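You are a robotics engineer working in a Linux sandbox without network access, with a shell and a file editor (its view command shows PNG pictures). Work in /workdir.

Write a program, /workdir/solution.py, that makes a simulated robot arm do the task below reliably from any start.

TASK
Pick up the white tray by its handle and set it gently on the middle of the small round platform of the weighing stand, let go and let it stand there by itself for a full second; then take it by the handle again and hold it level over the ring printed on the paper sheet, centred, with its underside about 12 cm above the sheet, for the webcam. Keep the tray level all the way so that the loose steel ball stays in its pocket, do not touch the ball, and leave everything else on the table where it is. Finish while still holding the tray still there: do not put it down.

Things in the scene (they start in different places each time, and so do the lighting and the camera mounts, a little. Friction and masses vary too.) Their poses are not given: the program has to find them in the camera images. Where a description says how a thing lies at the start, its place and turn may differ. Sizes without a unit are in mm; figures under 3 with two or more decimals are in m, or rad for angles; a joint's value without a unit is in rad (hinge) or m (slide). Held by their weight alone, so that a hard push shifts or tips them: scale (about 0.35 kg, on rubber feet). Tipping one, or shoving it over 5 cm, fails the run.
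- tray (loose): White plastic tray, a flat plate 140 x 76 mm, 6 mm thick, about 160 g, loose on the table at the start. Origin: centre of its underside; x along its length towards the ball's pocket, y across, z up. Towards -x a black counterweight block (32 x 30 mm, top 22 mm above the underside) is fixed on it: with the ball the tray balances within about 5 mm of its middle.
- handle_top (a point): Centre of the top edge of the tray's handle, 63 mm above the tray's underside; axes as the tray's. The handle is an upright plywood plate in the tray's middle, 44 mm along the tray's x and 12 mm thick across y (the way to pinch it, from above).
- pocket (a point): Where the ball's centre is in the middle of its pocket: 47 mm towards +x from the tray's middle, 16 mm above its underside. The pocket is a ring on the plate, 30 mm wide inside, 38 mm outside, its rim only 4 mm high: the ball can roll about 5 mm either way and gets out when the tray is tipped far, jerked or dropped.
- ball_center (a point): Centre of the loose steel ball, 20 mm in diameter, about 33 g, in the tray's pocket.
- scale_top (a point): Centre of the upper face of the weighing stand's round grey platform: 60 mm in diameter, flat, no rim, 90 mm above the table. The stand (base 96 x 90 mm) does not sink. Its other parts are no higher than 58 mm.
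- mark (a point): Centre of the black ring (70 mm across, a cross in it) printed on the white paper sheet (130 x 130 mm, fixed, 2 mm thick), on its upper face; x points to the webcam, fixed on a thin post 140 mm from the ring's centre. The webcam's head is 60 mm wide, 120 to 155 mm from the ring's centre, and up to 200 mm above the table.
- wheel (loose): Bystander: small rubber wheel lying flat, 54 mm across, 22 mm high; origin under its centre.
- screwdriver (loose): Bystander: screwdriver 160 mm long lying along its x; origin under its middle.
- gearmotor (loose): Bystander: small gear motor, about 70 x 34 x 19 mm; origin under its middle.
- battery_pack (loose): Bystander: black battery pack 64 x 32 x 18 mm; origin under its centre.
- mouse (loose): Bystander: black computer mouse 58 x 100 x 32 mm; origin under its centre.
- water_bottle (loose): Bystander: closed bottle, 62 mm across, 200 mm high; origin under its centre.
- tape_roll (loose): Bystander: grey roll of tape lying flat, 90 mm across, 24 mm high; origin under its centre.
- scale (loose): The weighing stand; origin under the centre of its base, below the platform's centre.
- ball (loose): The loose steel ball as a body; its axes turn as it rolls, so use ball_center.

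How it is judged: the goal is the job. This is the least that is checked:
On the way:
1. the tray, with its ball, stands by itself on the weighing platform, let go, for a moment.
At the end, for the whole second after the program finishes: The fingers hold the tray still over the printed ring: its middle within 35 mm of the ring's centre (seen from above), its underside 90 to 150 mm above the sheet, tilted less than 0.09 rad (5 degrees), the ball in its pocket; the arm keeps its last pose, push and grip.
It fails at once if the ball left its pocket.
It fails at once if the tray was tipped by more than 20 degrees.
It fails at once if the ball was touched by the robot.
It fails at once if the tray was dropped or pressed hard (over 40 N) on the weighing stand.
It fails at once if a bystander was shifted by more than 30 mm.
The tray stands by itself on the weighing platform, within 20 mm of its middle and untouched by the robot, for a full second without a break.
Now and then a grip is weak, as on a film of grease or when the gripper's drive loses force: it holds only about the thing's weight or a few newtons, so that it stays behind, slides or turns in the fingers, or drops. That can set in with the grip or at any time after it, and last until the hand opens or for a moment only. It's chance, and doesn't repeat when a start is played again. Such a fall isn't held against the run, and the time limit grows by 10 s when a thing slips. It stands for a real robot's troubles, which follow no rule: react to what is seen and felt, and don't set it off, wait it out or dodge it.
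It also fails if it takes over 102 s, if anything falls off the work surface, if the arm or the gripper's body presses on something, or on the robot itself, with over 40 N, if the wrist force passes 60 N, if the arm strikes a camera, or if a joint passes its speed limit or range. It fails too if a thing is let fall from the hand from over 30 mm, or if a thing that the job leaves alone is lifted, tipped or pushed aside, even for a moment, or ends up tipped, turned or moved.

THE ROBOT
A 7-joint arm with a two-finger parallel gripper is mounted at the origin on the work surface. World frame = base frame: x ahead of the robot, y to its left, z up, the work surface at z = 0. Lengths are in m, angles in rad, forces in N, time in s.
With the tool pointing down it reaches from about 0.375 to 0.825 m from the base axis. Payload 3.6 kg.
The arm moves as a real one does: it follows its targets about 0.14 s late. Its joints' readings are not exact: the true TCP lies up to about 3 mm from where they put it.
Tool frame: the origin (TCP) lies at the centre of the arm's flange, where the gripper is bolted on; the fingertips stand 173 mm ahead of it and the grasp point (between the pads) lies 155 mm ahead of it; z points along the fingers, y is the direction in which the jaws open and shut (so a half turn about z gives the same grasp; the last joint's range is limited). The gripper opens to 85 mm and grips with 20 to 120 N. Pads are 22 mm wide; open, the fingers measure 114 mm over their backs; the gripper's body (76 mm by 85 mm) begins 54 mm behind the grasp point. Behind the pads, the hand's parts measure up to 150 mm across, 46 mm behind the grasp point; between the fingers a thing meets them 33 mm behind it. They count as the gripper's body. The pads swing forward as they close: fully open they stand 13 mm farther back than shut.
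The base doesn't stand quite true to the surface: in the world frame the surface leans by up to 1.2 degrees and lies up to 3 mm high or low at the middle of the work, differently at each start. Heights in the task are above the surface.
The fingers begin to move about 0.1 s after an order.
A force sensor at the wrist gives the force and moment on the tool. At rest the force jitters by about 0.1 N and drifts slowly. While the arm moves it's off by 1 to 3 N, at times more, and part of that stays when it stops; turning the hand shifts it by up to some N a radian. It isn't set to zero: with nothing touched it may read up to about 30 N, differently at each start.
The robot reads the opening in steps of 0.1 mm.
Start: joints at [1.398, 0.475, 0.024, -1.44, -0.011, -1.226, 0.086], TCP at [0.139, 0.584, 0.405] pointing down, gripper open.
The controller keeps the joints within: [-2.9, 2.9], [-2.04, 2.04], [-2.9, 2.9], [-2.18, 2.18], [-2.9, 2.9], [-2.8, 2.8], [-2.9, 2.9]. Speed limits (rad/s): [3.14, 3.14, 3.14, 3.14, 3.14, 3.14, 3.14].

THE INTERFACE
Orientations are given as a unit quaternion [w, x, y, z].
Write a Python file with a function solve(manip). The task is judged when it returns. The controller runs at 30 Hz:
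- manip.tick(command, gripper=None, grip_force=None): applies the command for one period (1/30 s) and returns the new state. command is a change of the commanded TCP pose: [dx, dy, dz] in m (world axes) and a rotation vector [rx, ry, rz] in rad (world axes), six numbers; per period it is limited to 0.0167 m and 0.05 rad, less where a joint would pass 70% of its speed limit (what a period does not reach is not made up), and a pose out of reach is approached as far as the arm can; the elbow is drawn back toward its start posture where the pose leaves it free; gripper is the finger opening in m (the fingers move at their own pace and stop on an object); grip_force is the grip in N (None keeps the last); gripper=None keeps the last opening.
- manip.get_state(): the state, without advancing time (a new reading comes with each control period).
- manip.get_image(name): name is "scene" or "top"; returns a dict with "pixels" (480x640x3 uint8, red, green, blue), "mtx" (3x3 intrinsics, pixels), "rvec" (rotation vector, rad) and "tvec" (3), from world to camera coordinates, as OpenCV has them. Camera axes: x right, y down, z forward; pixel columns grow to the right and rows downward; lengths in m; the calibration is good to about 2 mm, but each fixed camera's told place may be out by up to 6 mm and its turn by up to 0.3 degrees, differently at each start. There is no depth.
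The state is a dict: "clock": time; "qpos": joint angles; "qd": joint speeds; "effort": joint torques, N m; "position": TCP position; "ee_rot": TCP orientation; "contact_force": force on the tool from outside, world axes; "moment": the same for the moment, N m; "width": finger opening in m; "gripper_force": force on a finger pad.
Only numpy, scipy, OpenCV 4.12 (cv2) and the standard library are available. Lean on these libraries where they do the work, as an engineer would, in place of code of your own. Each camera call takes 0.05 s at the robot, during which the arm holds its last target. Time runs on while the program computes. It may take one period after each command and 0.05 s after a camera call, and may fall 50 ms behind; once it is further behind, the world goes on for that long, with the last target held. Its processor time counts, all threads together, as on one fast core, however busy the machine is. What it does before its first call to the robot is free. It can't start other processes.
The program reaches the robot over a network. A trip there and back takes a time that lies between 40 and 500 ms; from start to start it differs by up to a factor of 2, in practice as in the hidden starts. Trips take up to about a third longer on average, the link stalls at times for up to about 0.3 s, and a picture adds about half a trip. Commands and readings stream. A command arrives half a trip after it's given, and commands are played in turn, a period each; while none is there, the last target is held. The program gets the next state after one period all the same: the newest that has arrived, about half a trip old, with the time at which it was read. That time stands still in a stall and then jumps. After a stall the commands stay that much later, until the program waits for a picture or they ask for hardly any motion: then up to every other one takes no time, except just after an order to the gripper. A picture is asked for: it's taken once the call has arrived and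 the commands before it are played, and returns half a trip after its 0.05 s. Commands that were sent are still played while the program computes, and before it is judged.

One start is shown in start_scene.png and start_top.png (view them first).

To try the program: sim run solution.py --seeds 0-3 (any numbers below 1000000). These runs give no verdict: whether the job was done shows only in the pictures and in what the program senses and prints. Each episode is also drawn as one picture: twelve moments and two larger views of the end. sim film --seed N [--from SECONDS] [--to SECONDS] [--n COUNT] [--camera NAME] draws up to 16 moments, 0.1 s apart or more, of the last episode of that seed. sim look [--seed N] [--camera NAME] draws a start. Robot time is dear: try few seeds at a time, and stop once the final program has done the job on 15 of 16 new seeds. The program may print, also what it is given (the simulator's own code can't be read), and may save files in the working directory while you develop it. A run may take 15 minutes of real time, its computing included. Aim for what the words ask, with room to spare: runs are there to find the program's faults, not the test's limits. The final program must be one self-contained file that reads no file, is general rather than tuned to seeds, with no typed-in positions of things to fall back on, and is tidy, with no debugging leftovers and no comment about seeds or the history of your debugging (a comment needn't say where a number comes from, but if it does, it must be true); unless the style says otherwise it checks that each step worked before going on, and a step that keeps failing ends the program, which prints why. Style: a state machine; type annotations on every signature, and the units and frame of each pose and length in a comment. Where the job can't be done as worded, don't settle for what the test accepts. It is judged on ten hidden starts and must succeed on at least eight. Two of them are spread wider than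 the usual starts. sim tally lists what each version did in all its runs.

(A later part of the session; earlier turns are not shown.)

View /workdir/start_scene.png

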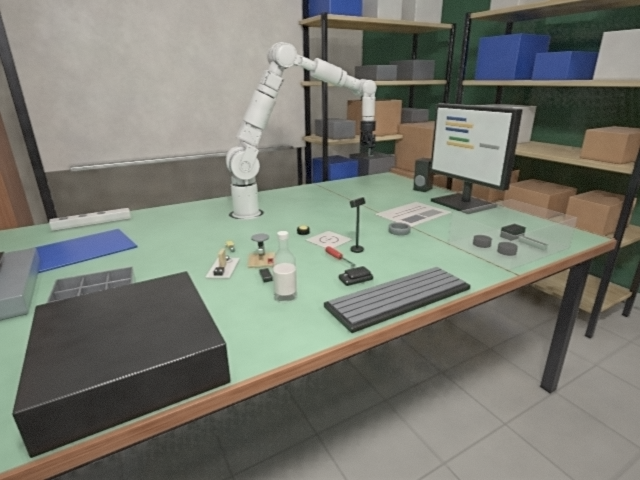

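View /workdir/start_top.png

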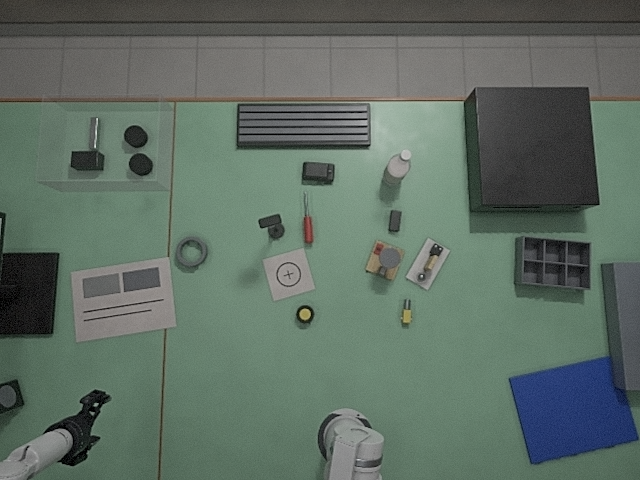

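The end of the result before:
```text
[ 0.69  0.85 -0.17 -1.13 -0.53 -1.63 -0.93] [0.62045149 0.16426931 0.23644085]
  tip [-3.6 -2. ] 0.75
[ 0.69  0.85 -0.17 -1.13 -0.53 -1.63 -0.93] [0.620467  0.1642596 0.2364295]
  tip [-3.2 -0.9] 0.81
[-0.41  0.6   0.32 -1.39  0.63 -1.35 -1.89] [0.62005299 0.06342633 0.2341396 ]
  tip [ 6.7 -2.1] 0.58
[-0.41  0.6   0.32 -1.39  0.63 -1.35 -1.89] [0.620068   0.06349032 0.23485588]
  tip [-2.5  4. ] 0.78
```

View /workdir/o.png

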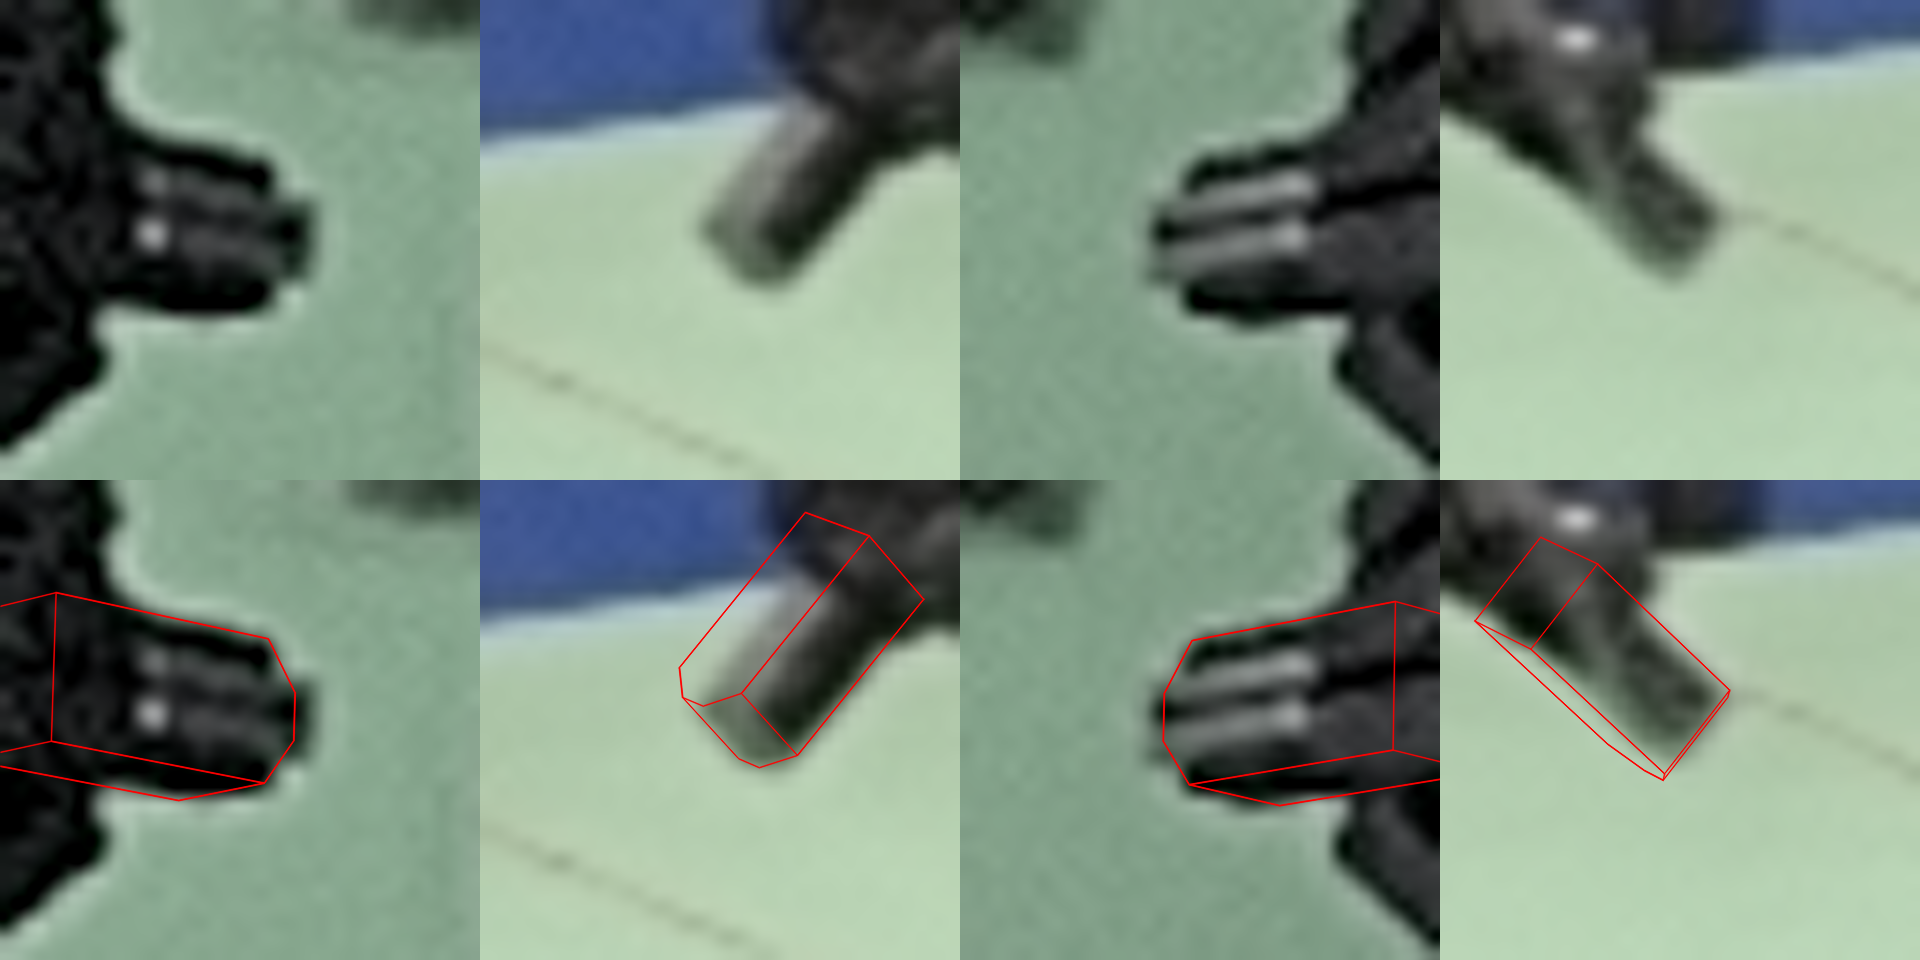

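```bash
cd /workdir; cat > t5.py <<'E'
from t1 import *
import sys
np.set_printoptions(suppress=True,linewidth=200)
log,pics=pickle.load(open(glob.glob('data/r3_*')[0],'rb'))
k=pics[6][2]
for s,c,g in log[k-40:k+5:2]: print(round(s['clock'],2),(s['position']*1000).round(2),np.abs(c).max().round(5),s['qpos'][2].round(3),s['contact_force'].round(2))
obs=[]
P=lambda s:Pose(s['position'],Rotation.from_quat(s['ee_rot'],scalar_first=True))
for n,im,k in pics[4:12]: obs.append((n,mk(im),mk([p for p in pics if p[0]==n][0][1]),P(log[k][0])))
l2,p2=pickle.load(open('data/h.pkl','rb'))
for k,j in((3,0),(3,1),(6,1),(7,1)): obs.append((('top','scene')[j],mk(p2[k][j]),mk(p2[0][j]),P(p2[k][2])))
def model(H,v,d):
    d=d/1000
    pad=box((-d[0],-d[1],.12),(d[0],d[1],d[2]));back=box((-d[3],-d[4],.12),(d[3],d[4],d[5]))
    cam=H.inverse().apply(v.origin)
    near=back[back[:,1]*cam[1]>0]
    return [H.apply(p) for p in(back,pad,pad[pad[:,0]*cam[0]>0],np.vstack([near,near*(1,d[1]/d[4],1)]),near)]
sh=lambda H,v,o:H.moved(o/1000@v.rotation[:2])
x=np.r_[11,6,172,7,12,167,1.5,-2,-2.5,1.5]
for it in range(3):
    o=lambda x,n:x[6:8] if n=='top' else x[8:]
    pt=[Patch(v,sh(H,v,o(x,n)).apply(box((-.011,-.012,.153),(.011,.012,.173))),3.5,e) for n,v,e,H in obs]
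    x=least_squares(lambda x:np.concatenate([p.residual(model(sh(H,v,o(x,n)),v,x[:6])) for p,(n,v,e,H) in zip(pt,obs)]),x,loss='soft_l1',f_scale=12).x
    print(x.round(1))
out=[]
for n,v,e,H in obs:
    f,sc=fit_model(v,lambda f:model(sh(H,v,f),v,x[:6]),itertools.product(np.arange(-15,16,3),repeat=2),(2,2),e,lambda f:sh(H,v,f).apply(box((-.011,-.012,.153),(.011,.012,.173))))
    print(n,f.round(1),round(sc,2));out.append(overlay(v,model(sh(H,v,f),v,x[:6]),H.apply(UP*.173),32,15))
cv2.imwrite('o.png',np.vstack([np.hstack(out[i:i+4]) for i in (0,4,8)])[...,::-1])
E
python3 t5.py
```

View /workdir/o.png

```text
9.06 [619.73 -60.67 355.63] 0.0 0.287 [ 5.64 -0.16  0.55]
9.12 [619.91 -60.01 355.64] 0.0 0.289 [ 5.8  -0.63  0.57]
9.2 [620.12 -58.93 355.71] 0.0 0.292 [ 5.59 -0.54  0.52]
9.27 [620.32 -57.66 355.81] 0.0 0.294 [ 5.28 -0.38  0.72]
9.32 [620.49 -56.5  355.89] 0.0 0.295 [ 5.37 -0.89  0.64]
9.39 [620.56 -56.54 356.03] 0.0 0.298 [ 5.09 -0.74  0.19]
9.47 [620.46 -58.35 356.  ] 0.0 0.299 [ 5.51 -0.68  1.05]
9.53 [620.52 -59.29 356.01] 0.0 0.3 [ 5.48 -0.4   1.17]
9.59 [620.59 -59.83 356.04] 0.0 0.302 [ 5.38 -0.52  1.07]
9.67 [620.68 -60.39 356.07] 0.0 0.304 [ 5.71 -0.42  0.97]
9.71 [620.73 -60.63 356.08] 0.0 0.305 [ 5.48 -0.51  0.87]
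9.8 [620.73 -60.93 356.  ] 0.0 0.307 [ 5.59 -0.41  0.93]
9.87 [620.56 -60.97 355.72] 0.0 0.308 [ 5.44 -0.2   0.83]
9.93 [620.44 -60.97 355.49] 0.0 0.309 [ 5.42 -0.69  1.05]
9.97 [620.38 -60.96 355.38] 0.0 0.31 [ 5.55 -0.22  0.69]
10.07 [620.29 -60.91 355.19] 0.0 0.312 [ 5.78 -0.09  0.78]
10.13 [620.25 -60.88 355.07] 0.0 0.313 [ 5.38 -0.36  1.11]
10.19 [620.23 -60.85 354.99] 0.0 0.314 [ 5.62 -0.18  0.85]
10.26 [620.21 -60.83 354.91] 0.0 0.315 [ 5.66 -0.62  1.02]
10.32 [620.2  -60.81 354.84] 0.0 0.317 [ 5.36 -0.27  0.76]
10.82 [620.2  -60.81 354.54] 0.0 0.323 [ 5.79 -0.36  0.89]
11.21 [620.08 -60.7  355.35] 0.0 0.324 [ 5.83 -0.28  0.72]
11.29 [620.06 -60.73 355.42] 0.00066 0.324 [ 5.53 -0.23  0.8 ]
[  7.7   5.8 172.1   6.2  11.8 164.7   1.5  -2.1  -1.5   1.9]
[  7.7   5.9 172.1   6.2  11.8 164.7   1.5  -2.1  -1.6   2. ]
[  7.7   5.9 172.1   6.2  11.8 164.7   1.5  -2.1  -1.6   2. ]
top [ 1.7 -2. ] 0.89
scene [-1.5  2. ] 0.95
top [ 1.4 -2.3] 0.74
scene [-1.9  1.9] 0.86
top [ 1.8 -1.9] 0.88
scene [-1.7  2. ] 0.96
top [ 1.3 -2.3] 0.73
scene [-1.6  1.6] 0.9
top [ 2.6 -0.4] 0.48
scene [-2.1  2.8] 0.81
scene [-0.3  0.4] 0.77
scene [0.1 2.3] 0.88
```

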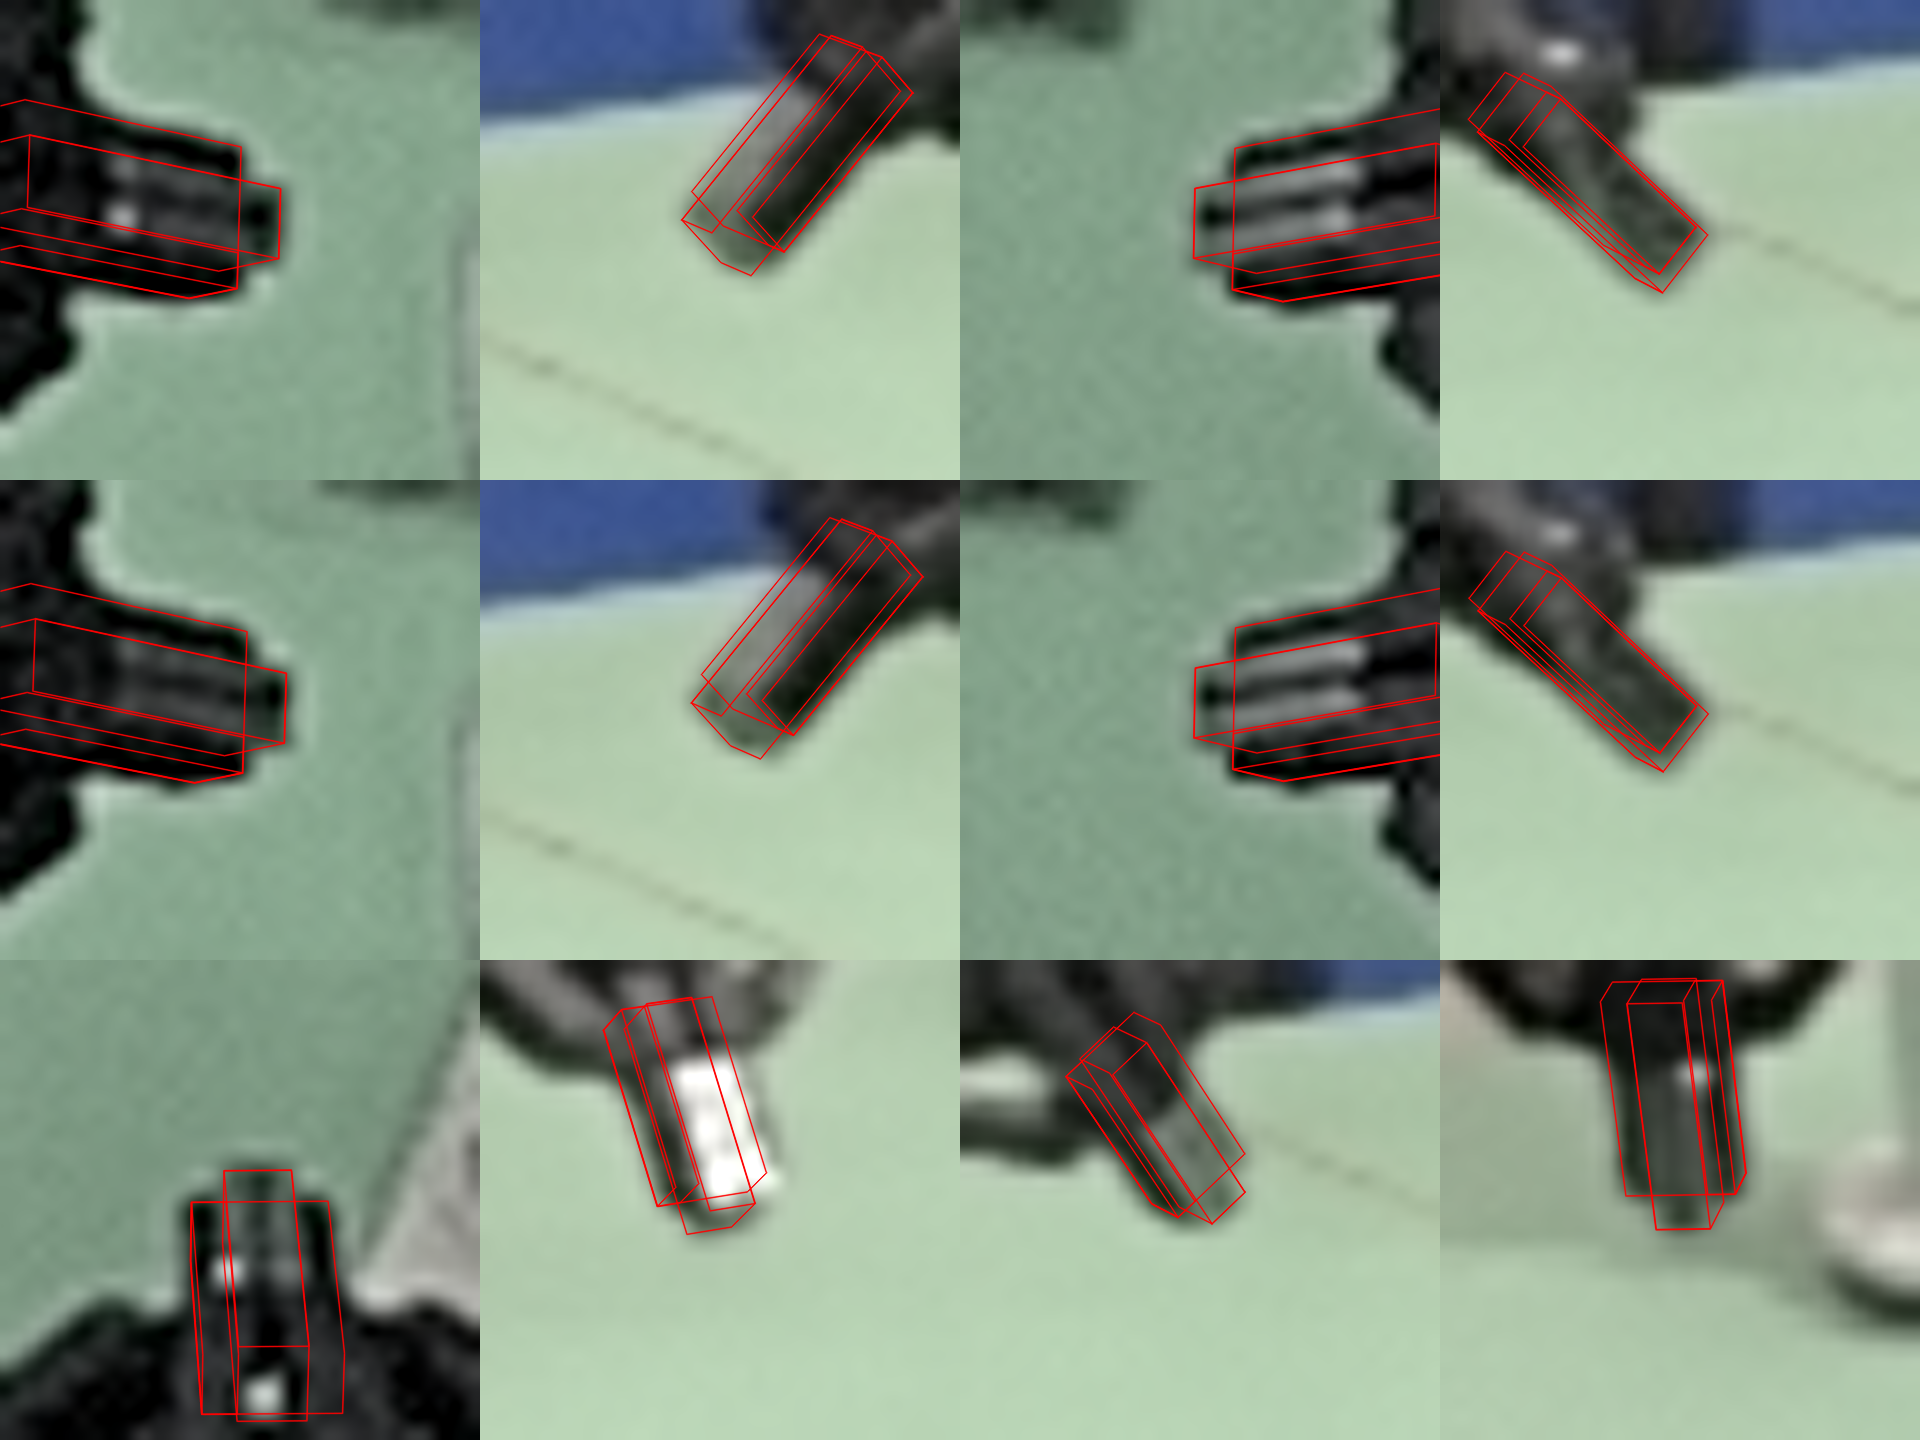

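```bash
cd /workdir; python3 - <<'E'
s=open('dev.py').read()
def rep(a,b):
    global s
    assert a in s,a
    s=s.replace(a,b)
a=s.index("def fingertip_model");b=s.index("def depth_inside")
s=s[:a]+'''def fingertip_model(hand: Pose, view: View) -> Model:
    """The shut fingers and their faces towards the camera, for the TCP at hand (world)."""
    pads, backs = box(*SHUT_PADS), box(*SHUT_BACKS)
    camera = hand.inverse().apply(view.origin)  # m, tool frame
    pad_sides = pads[pads[:, 0] * camera[0] > 0]
    near_back = backs[backs[:, 1] * camera[1] > 0]
    near_finger = np.vstack([near_back, near_back * (1, SHUT_PADS[1][1] / SHUT_BACKS[1][1], 1)])
    return [hand.apply(points) for points in (backs, pads, pad_sides, near_finger, near_back)]


'''+s[b:]
rep("GRASP_REACH = 0.155\n",'''GRASP_REACH = 0.155
# The shut fingertips as measured in the pictures: (low corner, high corner), m, tool frame.
SHUT_PADS = ((-0.0077, -0.0059, 0.120), (0.0077, 0.0059, 0.1721))
SHUT_BACKS = ((-0.0062, -0.0118, 0.120), (0.0062, 0.0118, 0.1647))
''')
rep('''box((-0.011, side * width / 2, TIP_REACH - 0.060),
                         (0.011, side * (width / 2 + 0.009), TIP_REACH))''','''box((-0.007, side * width / 2, TIP_REACH - 0.060),
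                         (0.007, side * (width / 2 + 0.010), TIP_REACH - 0.003))''')
rep('''                error = fingertip_error(self.look(camera), earlier, self.arm.pose)
''','''                view = replace(self.look(camera), shift=earlier.shift)
                error = fingertip_error(view, earlier, self.arm.pose)
''')
open('dev.py','w').write(s)
E
cat > plot.py <<'E'
import pickle,sys,cv2,numpy as np
log,pics=pickle.load(open(sys.argv[1],'rb'))
t=np.array([s['clock'] for s,_,_ in log]);p=np.array([s['position'] for s,_,_ in log]);c=p[0]+np.cumsum([x[:3] for _,x,_ in log],0)
F=np.array([s['contact_force'] for s,_,_ in log]);M=np.array([s['moment'] for s,_,_ in log]);q=np.array([s['qpos'] for s,_,_ in log])
t0,t1=(float(sys.argv[2]),float(sys.argv[3])) if len(sys.argv)>2 else (0,t[-1])
m=(t>=t0)&(t<=t1)
rows=[('pos mm',(p-p[m][0])*1000),('cmd-pos mm',np.clip((c-p)*1000,-8,8)),('F',F-F[m][0]),('M',M-M[m][0]),('width,gf',np.array([[s['width']*1000,s['gripper_force']] for s,_,_ in log])),('q3,q5,q7',q[:,[2,4,6]])]
im=np.full((230*len(rows),1900,3),255,np.uint8)
for i,(n,y) in enumerate(rows):
    y=y[m];lo,hi=y.min(),y.max()+1e-9
    for s in range(int(t0),int(t1)+1):
        X=int((s-t0)/(t1-t0)*1900);cv2.line(im,(X,230*i),(X,230*i+225),(230,230,230))
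        if i==0 and s%2==0: cv2.putText(im,str(s),(X,225),0,.45,0)
    for j in range(y.shape[1]): cv2.polylines(im,[np.int32(np.c_[(t[m]-t0)/(t1-t0)*1900,230*i+215-(y[:,j]-lo)/(hi-lo)*200])],False,[(0,0,220),(0,150,0),(220,0,0)][j])
    cv2.putText(im,'%s %.2f..%.2f'%(n,lo,hi),(5,230*i+14),0,.5,0)
cv2.imwrite('plot.png',im)
E
cat dev.py harness.py > run.py; sim run run.py --seeds 0; python3 plot.py $(ls -t data/r*|head -1)
```

View /workdir/plot.png

```text
seed 0: ran (109.92 s, 2.88 s of it while the program computed)
  peaks (forces smoothed over 0.04 s; joint_speed as a share of its limit): {'wrist_N': 17.64, 'joint_speed': 0.25}
  printed:
      0.0 s  SURVEY
    mark 0.58
    platform 0.85 0.61
    tray 1.34 0.16 0.57
    tall 1 1.0 0.17
    ball 0.55
      1.2 s  CALIBRATE
      tip [-2.  -5.5] 0.84
      tip [  0.2 -11.7] 0.96
      tip [-2.8 -5.3] 0.76
      tip [ -0.2 -11.3] 0.96
     12.2 s  MEASURE
      rise -6.5 0.6 0.33
      rise 1.9 2.0 0.45
      rise -2.4 1.9 0.63
       [-0.00182245 -0.00047056  0.01054051] [ 0.5928579  -0.37194344 -0.00509614] -1.7962605395767846 [ 0.47368207 -0.0860658   0.08795657] [0.43375084 0.26466951 0.00367222] [[ 0.56926967  0.21334955]
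     [ 0.769      -0.141     ]] 1.0908172226318467
     12.2 s  APPROACH
     15.4 s  GRASP
      miss 0.4 0.0006
      grip 0.011475 49.21175301074982
      see [17.5  4.6 -1.5] 0.4
     20.9 s  LIFT
      see [  9.6 -15.7  -2.3] 0.47
             the tray has moved in the fingers
     22.9 s  SET_DOWN
      touch 1.8414930120617647
      rest [ 2.2  0.1 10.7]
     26.3 s  LET_GO
      see [4.7 4.3 2.8] 0.29
     31.5 s  GRASP
      miss 0.25 0.0004
      grip 0.011205 50.72632312774658
      see [-9.3 -4.8  4.2] 0.46
     36.4 s  LIFT
      see [-6.5 -1.1  3.8] 0.59
             the tray has moved in the fingers
     38.5 s  SET_DOWN
      touch 6.077997428035635
      rest [ 0.6 -0.2  7.3]
     41.2 s  LET_GO
      see [20.1  3.   6.1] 0.39
     45.9 s  GRASP
      miss 0.07 0.0001
      grip 0.011475 49.047226309776306
      see [ 5.2  7.4 -4.2] 0.51
     50.7 s  LIFT
      see [-3.3 -3.2 -3.1] 0.44
             the tray has moved in the fingers
     52.8 s  SET_DOWN
      touch 5.550053127384825
      rest [ 0.4 -0.6  6.7]
     55.7 s  LET_GO
      see [-15.3  -6.    1. ] 0.29
     59.9 s  GRASP
      miss 0.59 0.0008
      grip 0.011475 49.5994770526886
      see [12.3  9.2  0.1] 0.48
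     64.7 s  LIFT
      see [-12.4  -1.9  -1.2] 0.55
             the tray has moved in the fingers
     66.8 s  SET_DOWN
      touch 5.278559834485424
      rest [ 1.4 -1.4 12.8]
     74.1 s  LET_GO
      see [-3.9 -6.7  3.4] 0.28
     78.5 s  GRASP
      miss 0.03 0.0001
      grip 0.01107 49.195343255996704
      see [-3.3 -6.   2.5] 0.54
     83.3 s  LIFT
      see [-0.  -2.   0.5] 0.59
             the tray has moved in the fingers
     85.3 s  SET_DOWN
      touch 6.0466857468002555
      rest [ 0.3 -0.1  1.7]
     90.1 s  LET_GO
      see [23.   5.7  4.9] 0.46
     94.9 s  GRASP
      miss 0.09 0.0002
      grip 0.011475 49.07900333404541
      see [10.2  2.2 -3.5] 0.4
     99.6 s  LIFT
      see [-5.3 -3.5 -3.5] 0.44
             the tray has moved in the fingers
    101.6 s  SET_DOWN
      touch 4.427332144802552
      rest [ 0.5 -0.6  8.7]
    104.1 s  LET_GO
      see [-14.5  -5.3  -0.6] 0.29
    Giving up: GRASP had to be repeated too often.
    data/r4_6857.pkl
seed 0 drawn, picture: /workdir/pics/film_5_0.png
1 run
```

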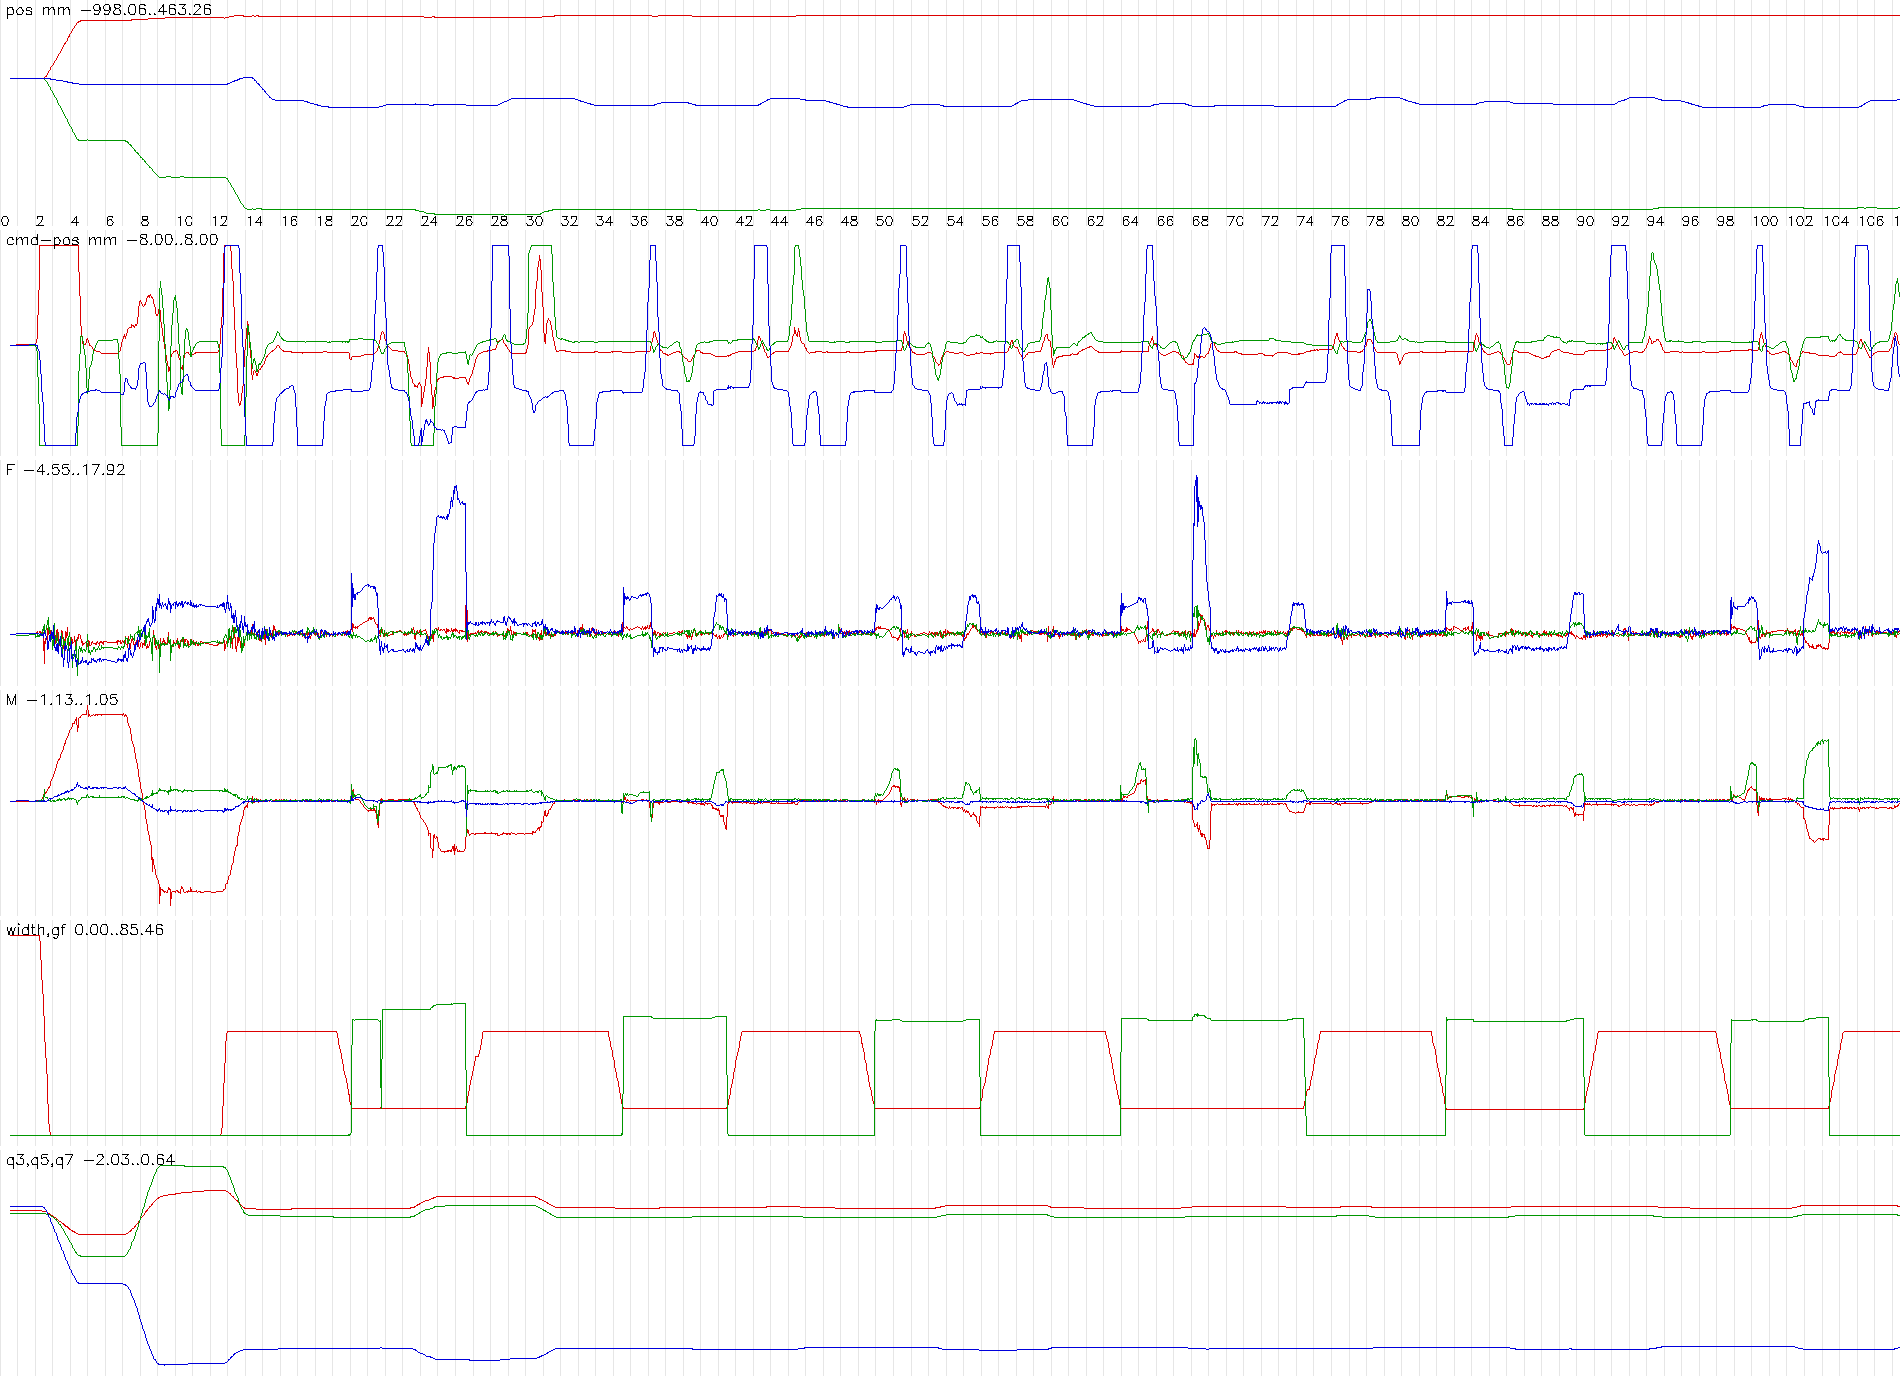

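```bash
cd /workdir; cat > t6.py <<'E'
from t1 import *
import sys
log,pics=pickle.load(open(sys.argv[1],'rb'));out=[]
t=flat_pose([ 0.5928579,-0.37194344,-0.00509614],-1.79626)
for n,im,k in [pics[2]]+pics[8:15]:
    s=log[k][0];H=Pose(s['position'],Rotation.from_quat(s['ee_rot'],scalar_first=True))
    v=replace(mk(im),shift=np.array([0,-4.1]))
    out.append(overlay(v,[],t.position+.03*UP,80,6))
v=replace(mk(pics[2][1]),shift=np.array([0,-4.1]));e=painted_out(v,tray_model(t,v))
out+=[overlay(v,tray_model(t,v),t.position+.03*UP,80,6),overlay(e,[],t.position+.03*UP,80,6),overlay(replace(e,rgb=e.rgb*(~e.hidden)[...,None]),[],t.position+.03*UP,80,6),out[0]*0]
cv2.imwrite('o.png',np.vstack([np.hstack(out[i:i+4]) for i in (0,4,8)])[...,::-1])
E
python3 t6.py data/r4_*
```

View /workdir/o.png

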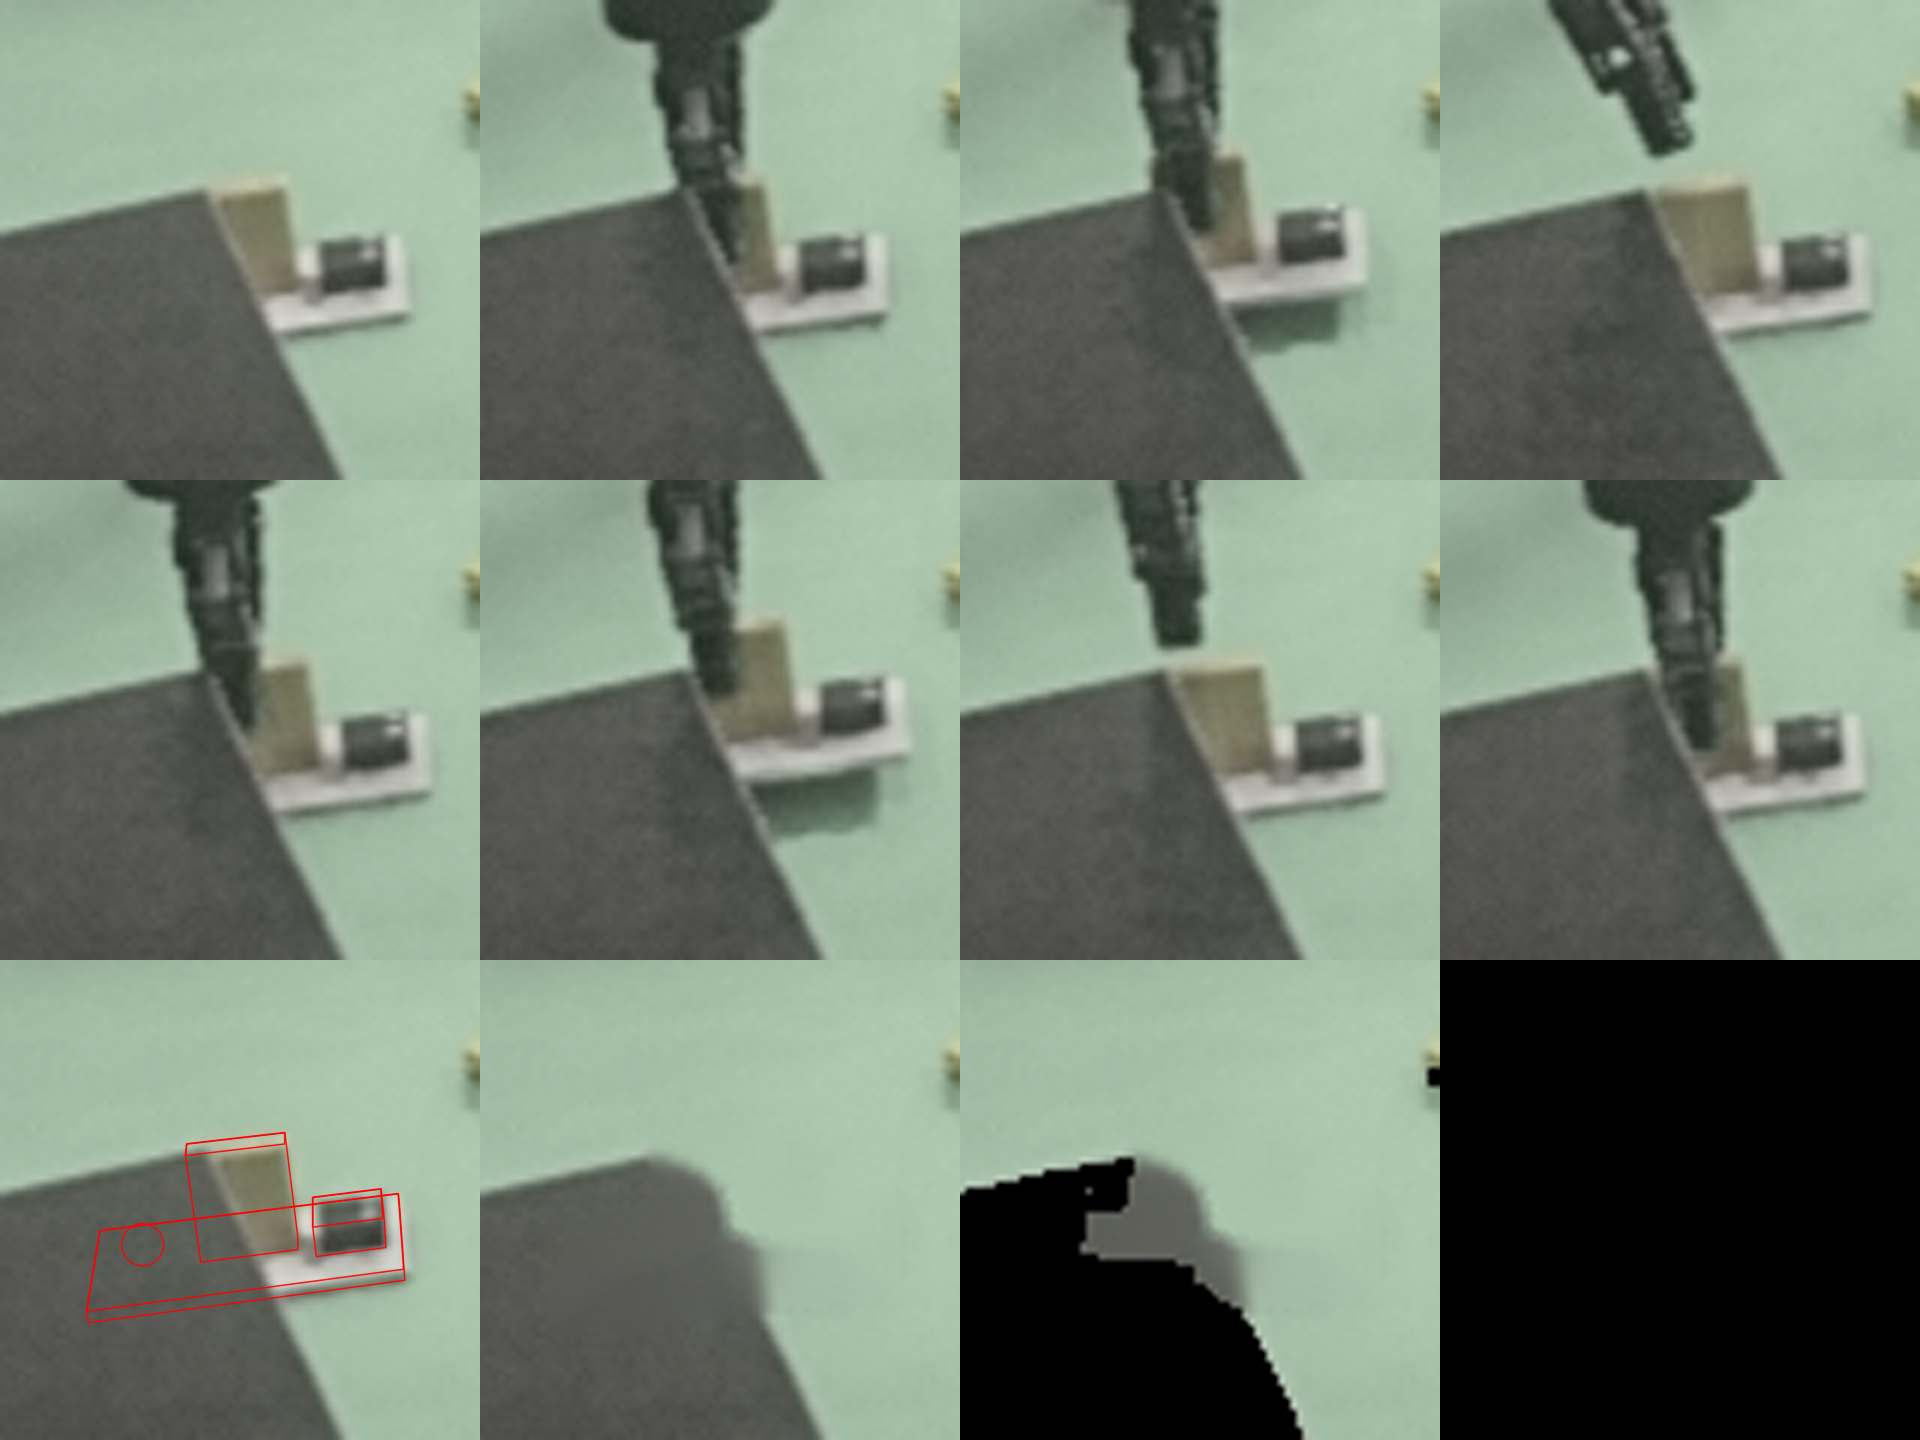

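```bash
cd /workdir; python3 - <<'E'
import pickle,glob
log,pics=pickle.load(open(glob.glob('data/r4_*')[0],'rb'))
for s,c,g in log:
    if 20.9<s['clock']<21.7: print(round(s['clock'],2),round(s['gripper_force'],1),s['width'],s['contact_force'][2].round(2),s['position'][2].round(4))
s=open('dev.py').read()
def rep(a,b):
    global s
    assert a in s,a
    s=s.replace(a,b)
def cut(a,b,new):
    global s
    i=s.index(a);j=s.index(b,i);s=s[:i]+new+s[j:]
cut("def dark_pixels","def colour_at","")
cut("def painted_out","def fingertip_error",'''def painted_out(view: View, model: Model) -> View:
    """The picture with the model's thing painted over in the table's colour.

    Other dark things, which may stand in front of the tray, are marked as hidden.
    """
    mask = np.zeros(view.rgb.shape[:2], np.uint8)
    for points in model:
        cv2.fillConvexPoly(mask, cv2.convexHull(np.int32(view.project(points).round())), 1)
    thing, around = (cv2.dilate(mask, np.ones((size, size), np.uint8)) > 0 for size in (7, 41))
    green = greenness(view.rgb) > 0.06
    table = np.median(view.rgb[around & green if np.any(around & green) else green], axis=0)
    _, blobs = cv2.connectedComponents(np.uint8(view.rgb.mean(axis=2) < 0.58 * table.mean()))
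    dark = np.isin(blobs, blobs[~thing]) & (blobs > 0)
    return replace(view, rgb=np.where((thing & ~dark)[..., None], table, view.rgb),
                   hidden=cv2.dilate(np.uint8(dark), np.ones((3, 3), np.uint8)) > 0)


''')
rep('''        masked = replace(scene, hidden=dark_pixels(scene))
''','')
rep('''        rises = [
''','''        masked = replace(scene, hidden=painted_out(scene, tray_model(tray, scene)).hidden)
        rises = [
''')
rep('''        unchanged = np.abs(view.rgb - self.empty.rgb).max(axis=2) < 25
''','''        unchanged = np.abs(view.rgb - self.empty.rgb).max(axis=2) < 35
''')
rep('''        if score < 0.35:
            return None
        # The''','''        if score < 0.62:
            return None
        # The''')
cut("    def touch_down","    def set_fingers",'''    def feel_down(self, z: float, lead: float) -> bool:
        """Lower the TCP towards height z (m, world); True once the load rests on something.

        The command never leads the reading by more than lead (m), which bounds
        the force of the contact however late the readings are.
        """
        step = lead / self.LAG * self.PERIOD * 1.5  # m
        unloaded = self.upward_force(6)
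        sag = self.target.position[2] - self.pose.position[2]
        deadline = self.clock + 3.0 + 3 * self.LAG * (self.target.position[2] - z) / lead
        while self.pose.position[2] + sag > z + lead and self.clock < deadline:
            ahead = self.pose.position[2] + sag - self.target.position[2]
            self.tick(self.target.moved(-np.clip(lead - ahead, 0.0, step) * UP))
            if self.upward_force() - unloaded > TOUCH_FORCE:
                self.tick(self.target.moved(ahead * UP))
                self.settle()
                print('  touch', self.upward_force(6) - unloaded)  #DBG
                if self.upward_force(6) - unloaded > TOUCH_FORCE / 2:
                    return True
        return False

''')
cut("        near = self.hand_for(self.support","        resting = self.arm.pose @",'''        goal = self.hand_for(self.support, self.arm.target.yaw)  # TCP, world
        z = goal.position[2]
        self.arm.glide(goal.moved(max(self.arm.target.position[2] - z, FEEL_GAP) * UP), REACH_SPEED)
        self.arm.settle()
        if not (self.arm.feel_down(z + FEEL_GAP, COARSE_LEAD)
                or self.arm.feel_down(z - 2 * FEEL_GAP, FINE_LEAD)):
            # A weak grip lets the handle slide up between the fingers without being felt.
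            self.has_slipped()
            if abs((self.arm.pose @ self.held).position[2] - self.support[2]) > SLIP_DISTANCE:
                raise StepFailed("the tray does not come to rest on its support")
''')
rep("        sag = self.target.position[2] - self.pose.position[2]\n","")
rep("self.pose.position[2] + sag > z + lead","self.target.position[2] > z")
rep("self.pose.position[2] + sag -","self.pose.position[2] -")
rep('''FEEL_GAP = 0.008  # m above a support, where the creeping starts
CREEP_SPEED = 0.004  # m/s
CREEP_LEAD = 0.001  # m, of the command over the reading
''','''FEEL_GAP = 0.005  # m above a support, where the finest feeling starts
COARSE_LEAD = 0.003  # m, of the command over the reading, above that
FINE_LEAD = 0.001  # m, the same below it
''')
rep('''        self.arm.settle()
        if not (self.arm.feel''','''        self.arm.settle()
        self.arm.target = self.arm.pose
        if not (self.arm.feel''')
cut('''        if not self.has_slipped():
            return State.DONE''',"    def find_again",'''        moved = self.has_slipped()
        self.arm.wait(STEADY_TIME)
        if self.has_slipped() or (moved and self.overlap() < LEAST_OVERLAP):
            return State.CARRY_TO_STAND
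        return State.CARRY_TO_RING if moved else State.DONE

''')
rep("            self.held = seen\n","            self.held = self.gripped = seen\n")
rep('''    def grip_is_weak''','''    def overlap(self) -> float:
        """How much (m) of the handle's height is between the fingers."""
        return float(TIP_REACH - self.held.apply(HANDLE[1][2] * UP)[2])

    def grip_is_weak''')
rep("HOLD_HEIGHT =","STEADY_TIME = 0.4  # s between two looks at the held tray\nHOLD_HEIGHT =")
rep("SLIP_DISTANCE =","LEAST_OVERLAP = 0.022  # m of the handle between the fingers\nSLIP_DISTANCE =")
rep('''        if self.clear_way(self.arm.target.position, goal.position) is None:
''','''        if np.linalg.norm((goal.position - self.arm.target.position)[:2]) < PLATFORM_RADIUS:
            way = arc(self.arm.target.position, goal.position)
        elif self.clear_way(self.arm.target.position, goal.position) is None:
''')
open('dev.py','w').write(s)
E
cat dev.py harness.py > run.py; sim run run.py --seeds 1-3
```

```text
21.02 49.2 0.011475 -14.43 0.1919
21.03 49.2 0.011475 -14.58 0.1919
21.09 49.2 0.011475 -14.56 0.1919
21.12 49.2 0.011475 -14.62 0.1919
21.15 49.2 0.011475 -14.69 0.1919
21.18 49.2 0.011475 -14.57 0.1919
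21.23 49.2 0.011475 -14.57 0.1919
21.26 49.2 0.011475 -14.63 0.1919
21.3 49.2 0.011475 -14.63 0.1919
21.33 49.2 0.011475 -14.84 0.1919
21.36 49.3 0.011475 -14.65 0.1919
21.39 49.3 0.011475 -14.82 0.1919
21.41 49.2 0.011475 -14.73 0.1919
21.47 49.3 0.011475 -15.59 0.1919
21.48 49.3 0.011475 -15.48 0.1919
21.53 49.3 0.011475 -15.37 0.1919
21.55 49.3 0.011475 -15.48 0.1919
21.6 49.0 0.011475 -18.56 0.1919
21.61 48.8 0.011475 -19.59 0.192
21.63 48.5 0.011475 -21.44 0.1922
seed 1: ran (62.13 s, 1.92 s of it while the program computed)
  peaks (forces smoothed over 0.04 s; joint_speed as a share of its limit): {'wrist_N': 10.29, 'joint_speed': 0.23}
  printed:
      0.0 s  SURVEY
    mark 0.52
    platform 0.88 0.72
    tray 1.13 0.4 0.54
    tall 1 0.99 0.34
    ball 0.48
      1.2 s  CALIBRATE
      tip [-9.   3.6] 0.78
      tip [0.1 0.6] 0.94
      tip [-9.9  3.6] 0.77
      tip [-0.4  0.8] 0.9
     11.8 s  MEASURE
      rise -3.0 2.6 0.77
      rise 2.0 2.9 0.59
      rise -1.7 1.0 0.63
       [-0.00081544 -0.01649382  0.0042772 ] [ 0.54212535  0.02936942 -0.00213368] 1.37730914447158 [ 0.42758705 -0.34732373  0.08814362] [0.38874409 0.29807995 0.00354373] [[ 0.52466636  0.31332138]
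     [ 0.748      -0.165     ]] 1.1771015053505556
     11.8 s  APPROACH
     15.0 s  GRASP
      miss 0.32 0.0009
      grip 0.011475 48.576874136924744
      see [-0.   0.8  2.4] 0.67
     20.8 s  LIFT
      see [-0.5  1.   2.3] 0.75
     22.8 s  CARRY_TO_STAND
      miss 0.38 0.0006
      see [1.6 1.4 1.8] 0.78
     29.2 s  SET_DOWN
      touch 9.05929718396748
      rest [-0.  -0.2  2.3]
     37.5 s  LET_GO
      see [ 2.5 -0.2  1.9] 0.72
     42.4 s  GRASP
      miss 0.84 0.0013
      miss 0.83 0.0016
      miss 0.86 0.0012
      grip 0.011475 49.026936292648315
      see [ 1.9 -0.4  1.9] 0.76
     50.2 s  LIFT
      see [0.9 0.9 2.1] 0.72
     52.3 s  CARRY_TO_RING
      miss 0.84 0.0019
      miss 0.21 0.0008
     59.4 s  HOLD
      see [-1.2  1.1  1.7] 0.77
      see [-1.2  1.1  1.9] 0.77
     60.5 s  Done: the tray is held over the ring.
    data/r6_8522.pkl
seed 2: ran (91.0 s, 2.53 s of it while the program computed)
  peaks (forces smoothed over 0.04 s; joint_speed as a share of its limit): {'wrist_N': 10.08, 'joint_speed': 0.26}
  printed:
      0.0 s  SURVEY
    mark 0.61
    platform 0.87 0.6
    tray 1.09 0.17 0.34
    tall 1 0.97 0.24
    ball 0.44
      1.4 s  CALIBRATE
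      tip [-2.3 -7.3] 0.91
      tip [ 1.2 -2.8] 0.96
      tip [-2.6 -7.3] 0.58
      tip [ 0.5 -3.1] 0.93
     12.1 s  MEASURE
      rise -1.9 4.2 0.73
      rise -7.9 6.1 0.81
      rise -7.9 4.3 0.63
       [-0.00624867  0.00290527  0.01493415] [ 0.51278494  0.26541719 -0.00209479] 1.8549438409952996 [ 0.44106386 -0.0690465   0.08272132] [ 0.48941857 -0.21991228 -0.00737253] [[ 0.63199425 -0.25432971]
     [ 0.766      -0.144     ]] 1.2653856832233084
     12.1 s  APPROACH
     15.3 s  GRASP
      miss 0.22 0.001
      grip 0.011475 48.976643085479736
      see [-0.4  1.4  1.2] 0.51
     21.6 s  LIFT
      see [-0.2  1.1  2.3] 0.61
     23.6 s  CARRY_TO_STAND
      miss 0.28 0.0006
      see [0.1 0.1 1.1] 0.8
     29.4 s  SET_DOWN
      touch 11.41142504472803
      rest [ 0.2 -0.1  0.8]
     40.9 s  LET_GO
      see [-0.3 -0.1  1.9] 0.68
     45.9 s  GRASP
      miss 0.82 0.002
      miss 0.79 0.0018
      grip 0.011475 48.62760543823242
      see [-1.1 -0.8  1.7] 0.77
     51.8 s  LIFT
      see [-0.5 -0.7  1.3] 0.73
     54.0 s  CARRY_TO_RING
      miss 0.85 0.0025
      miss 0.13 0.0007
     59.2 s  HOLD
      see [ 0.3 -0.   3.4] 0.74
      see [ -9.1 -12.2  -2.9] 0.64
             the tray has moved in the fingers
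     60.5 s  CARRY_TO_STAND
      miss 0.53 0.0017
      see [ 9.8 10.2  2.2] 0.7
             the tray has moved in the fingers
     64.2 s  SET_DOWN
      touch 8.520860824590734
      rest [ 0.1 -0.2  1.7]
     72.6 s  LET_GO
      see [ 0.9  0.4 -1. ] 0.65
     76.9 s  GRASP
      miss 0.23 0.0009
      grip 0.011475 48.666393756866455
      see [ 0.4 -0.5 -1.2] 0.73
     81.8 s  LIFT
      see [ 0.8 -0.8 -1.5] 0.75
     83.9 s  CARRY_TO_RING
      miss 0.2 0.0005
     88.1 s  HOLD
      see [1.2 0.2 0.9] 0.74
      see [1.2 0.2 0.8] 0.74
     89.4 s  Done: the tray is held over the ring.
    data/r7_8519.pkl
seed 3: ran (61.18 s, 1.88 s of it while the program computed)
  peaks (forces smoothed over 0.04 s; joint_speed as a share of its limit): {'wrist_N': 8.83, 'joint_speed': 0.24}
  printed:
      0.0 s  SURVEY
    mark 0.67
    platform 0.91 0.69
    tray 1.43 0.25 0.65
    tall 1 0.9 0.28
    ball 0.47
      1.3 s  CALIBRATE
      tip [ 1.7 -2. ] 0.89
      tip [-1.3  1.8] 0.95
      tip [ 1.4 -2.3] 0.73
      tip [-1.5  1.9] 0.87
     11.3 s  MEASURE
      rise -7.6 1.9 0.69
      rise -5.7 2.3 0.91
      rise -7.5 4.4 0.58
       [-0.00680432  0.00103821  0.002834  ] [ 0.45351544 -0.09053468 -0.00700487] 1.1722045269840573 [ 0.54500835 -0.34146683  0.08238348] [ 0.39105823  0.36263085 -0.00379157] [[ 0.53375935  0.36184999]
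     [ 0.763      -0.177     ]] 1.1384272406781566
     11.3 s  APPROACH
     14.6 s  GRASP
      miss 0.91 0.0012
      miss 0.85 0.001
      miss 0.33 0.0003
      grip 0.011475 48.72225880622864
      see [0.  0.8 2.7] 0.71
     22.3 s  LIFT
      see [-0.3  0.3  2.7] 0.76
     24.4 s  CARRY_TO_STAND
      miss 0.03 0.0002
      see [-0.4  0.   2.6] 0.7
     30.2 s  SET_DOWN
      touch 7.526811831944312
      rest [-0.  -0.1  1. ]
     39.6 s  LET_GO
      see [-0.2  0.3  3.1] 0.6
     44.5 s  GRASP
      miss 0.62 0.0014
      grip 0.011475 48.73469889163971
      see [-0.4 -0.   3. ] 0.64
     49.2 s  LIFT
      see [-0.8 -0.3  2.6] 0.69
     51.5 s  CARRY_TO_RING
      miss 0.69 0.0011
     58.4 s  HOLD
      see [-0.4  1.2  0.5] 0.69
      see [-0.1  1.3  0.6] 0.69
     59.6 s  Done: the tray is held over the ring.
    data/r5_8520.pkl
seed 1 drawn, picture: /workdir/pics/film_8_1.png
seed 2 drawn, picture: /workdir/pics/film_8_2.png
seed 3 drawn, picture: /workdir/pics/film_8_3.png
3 run
```

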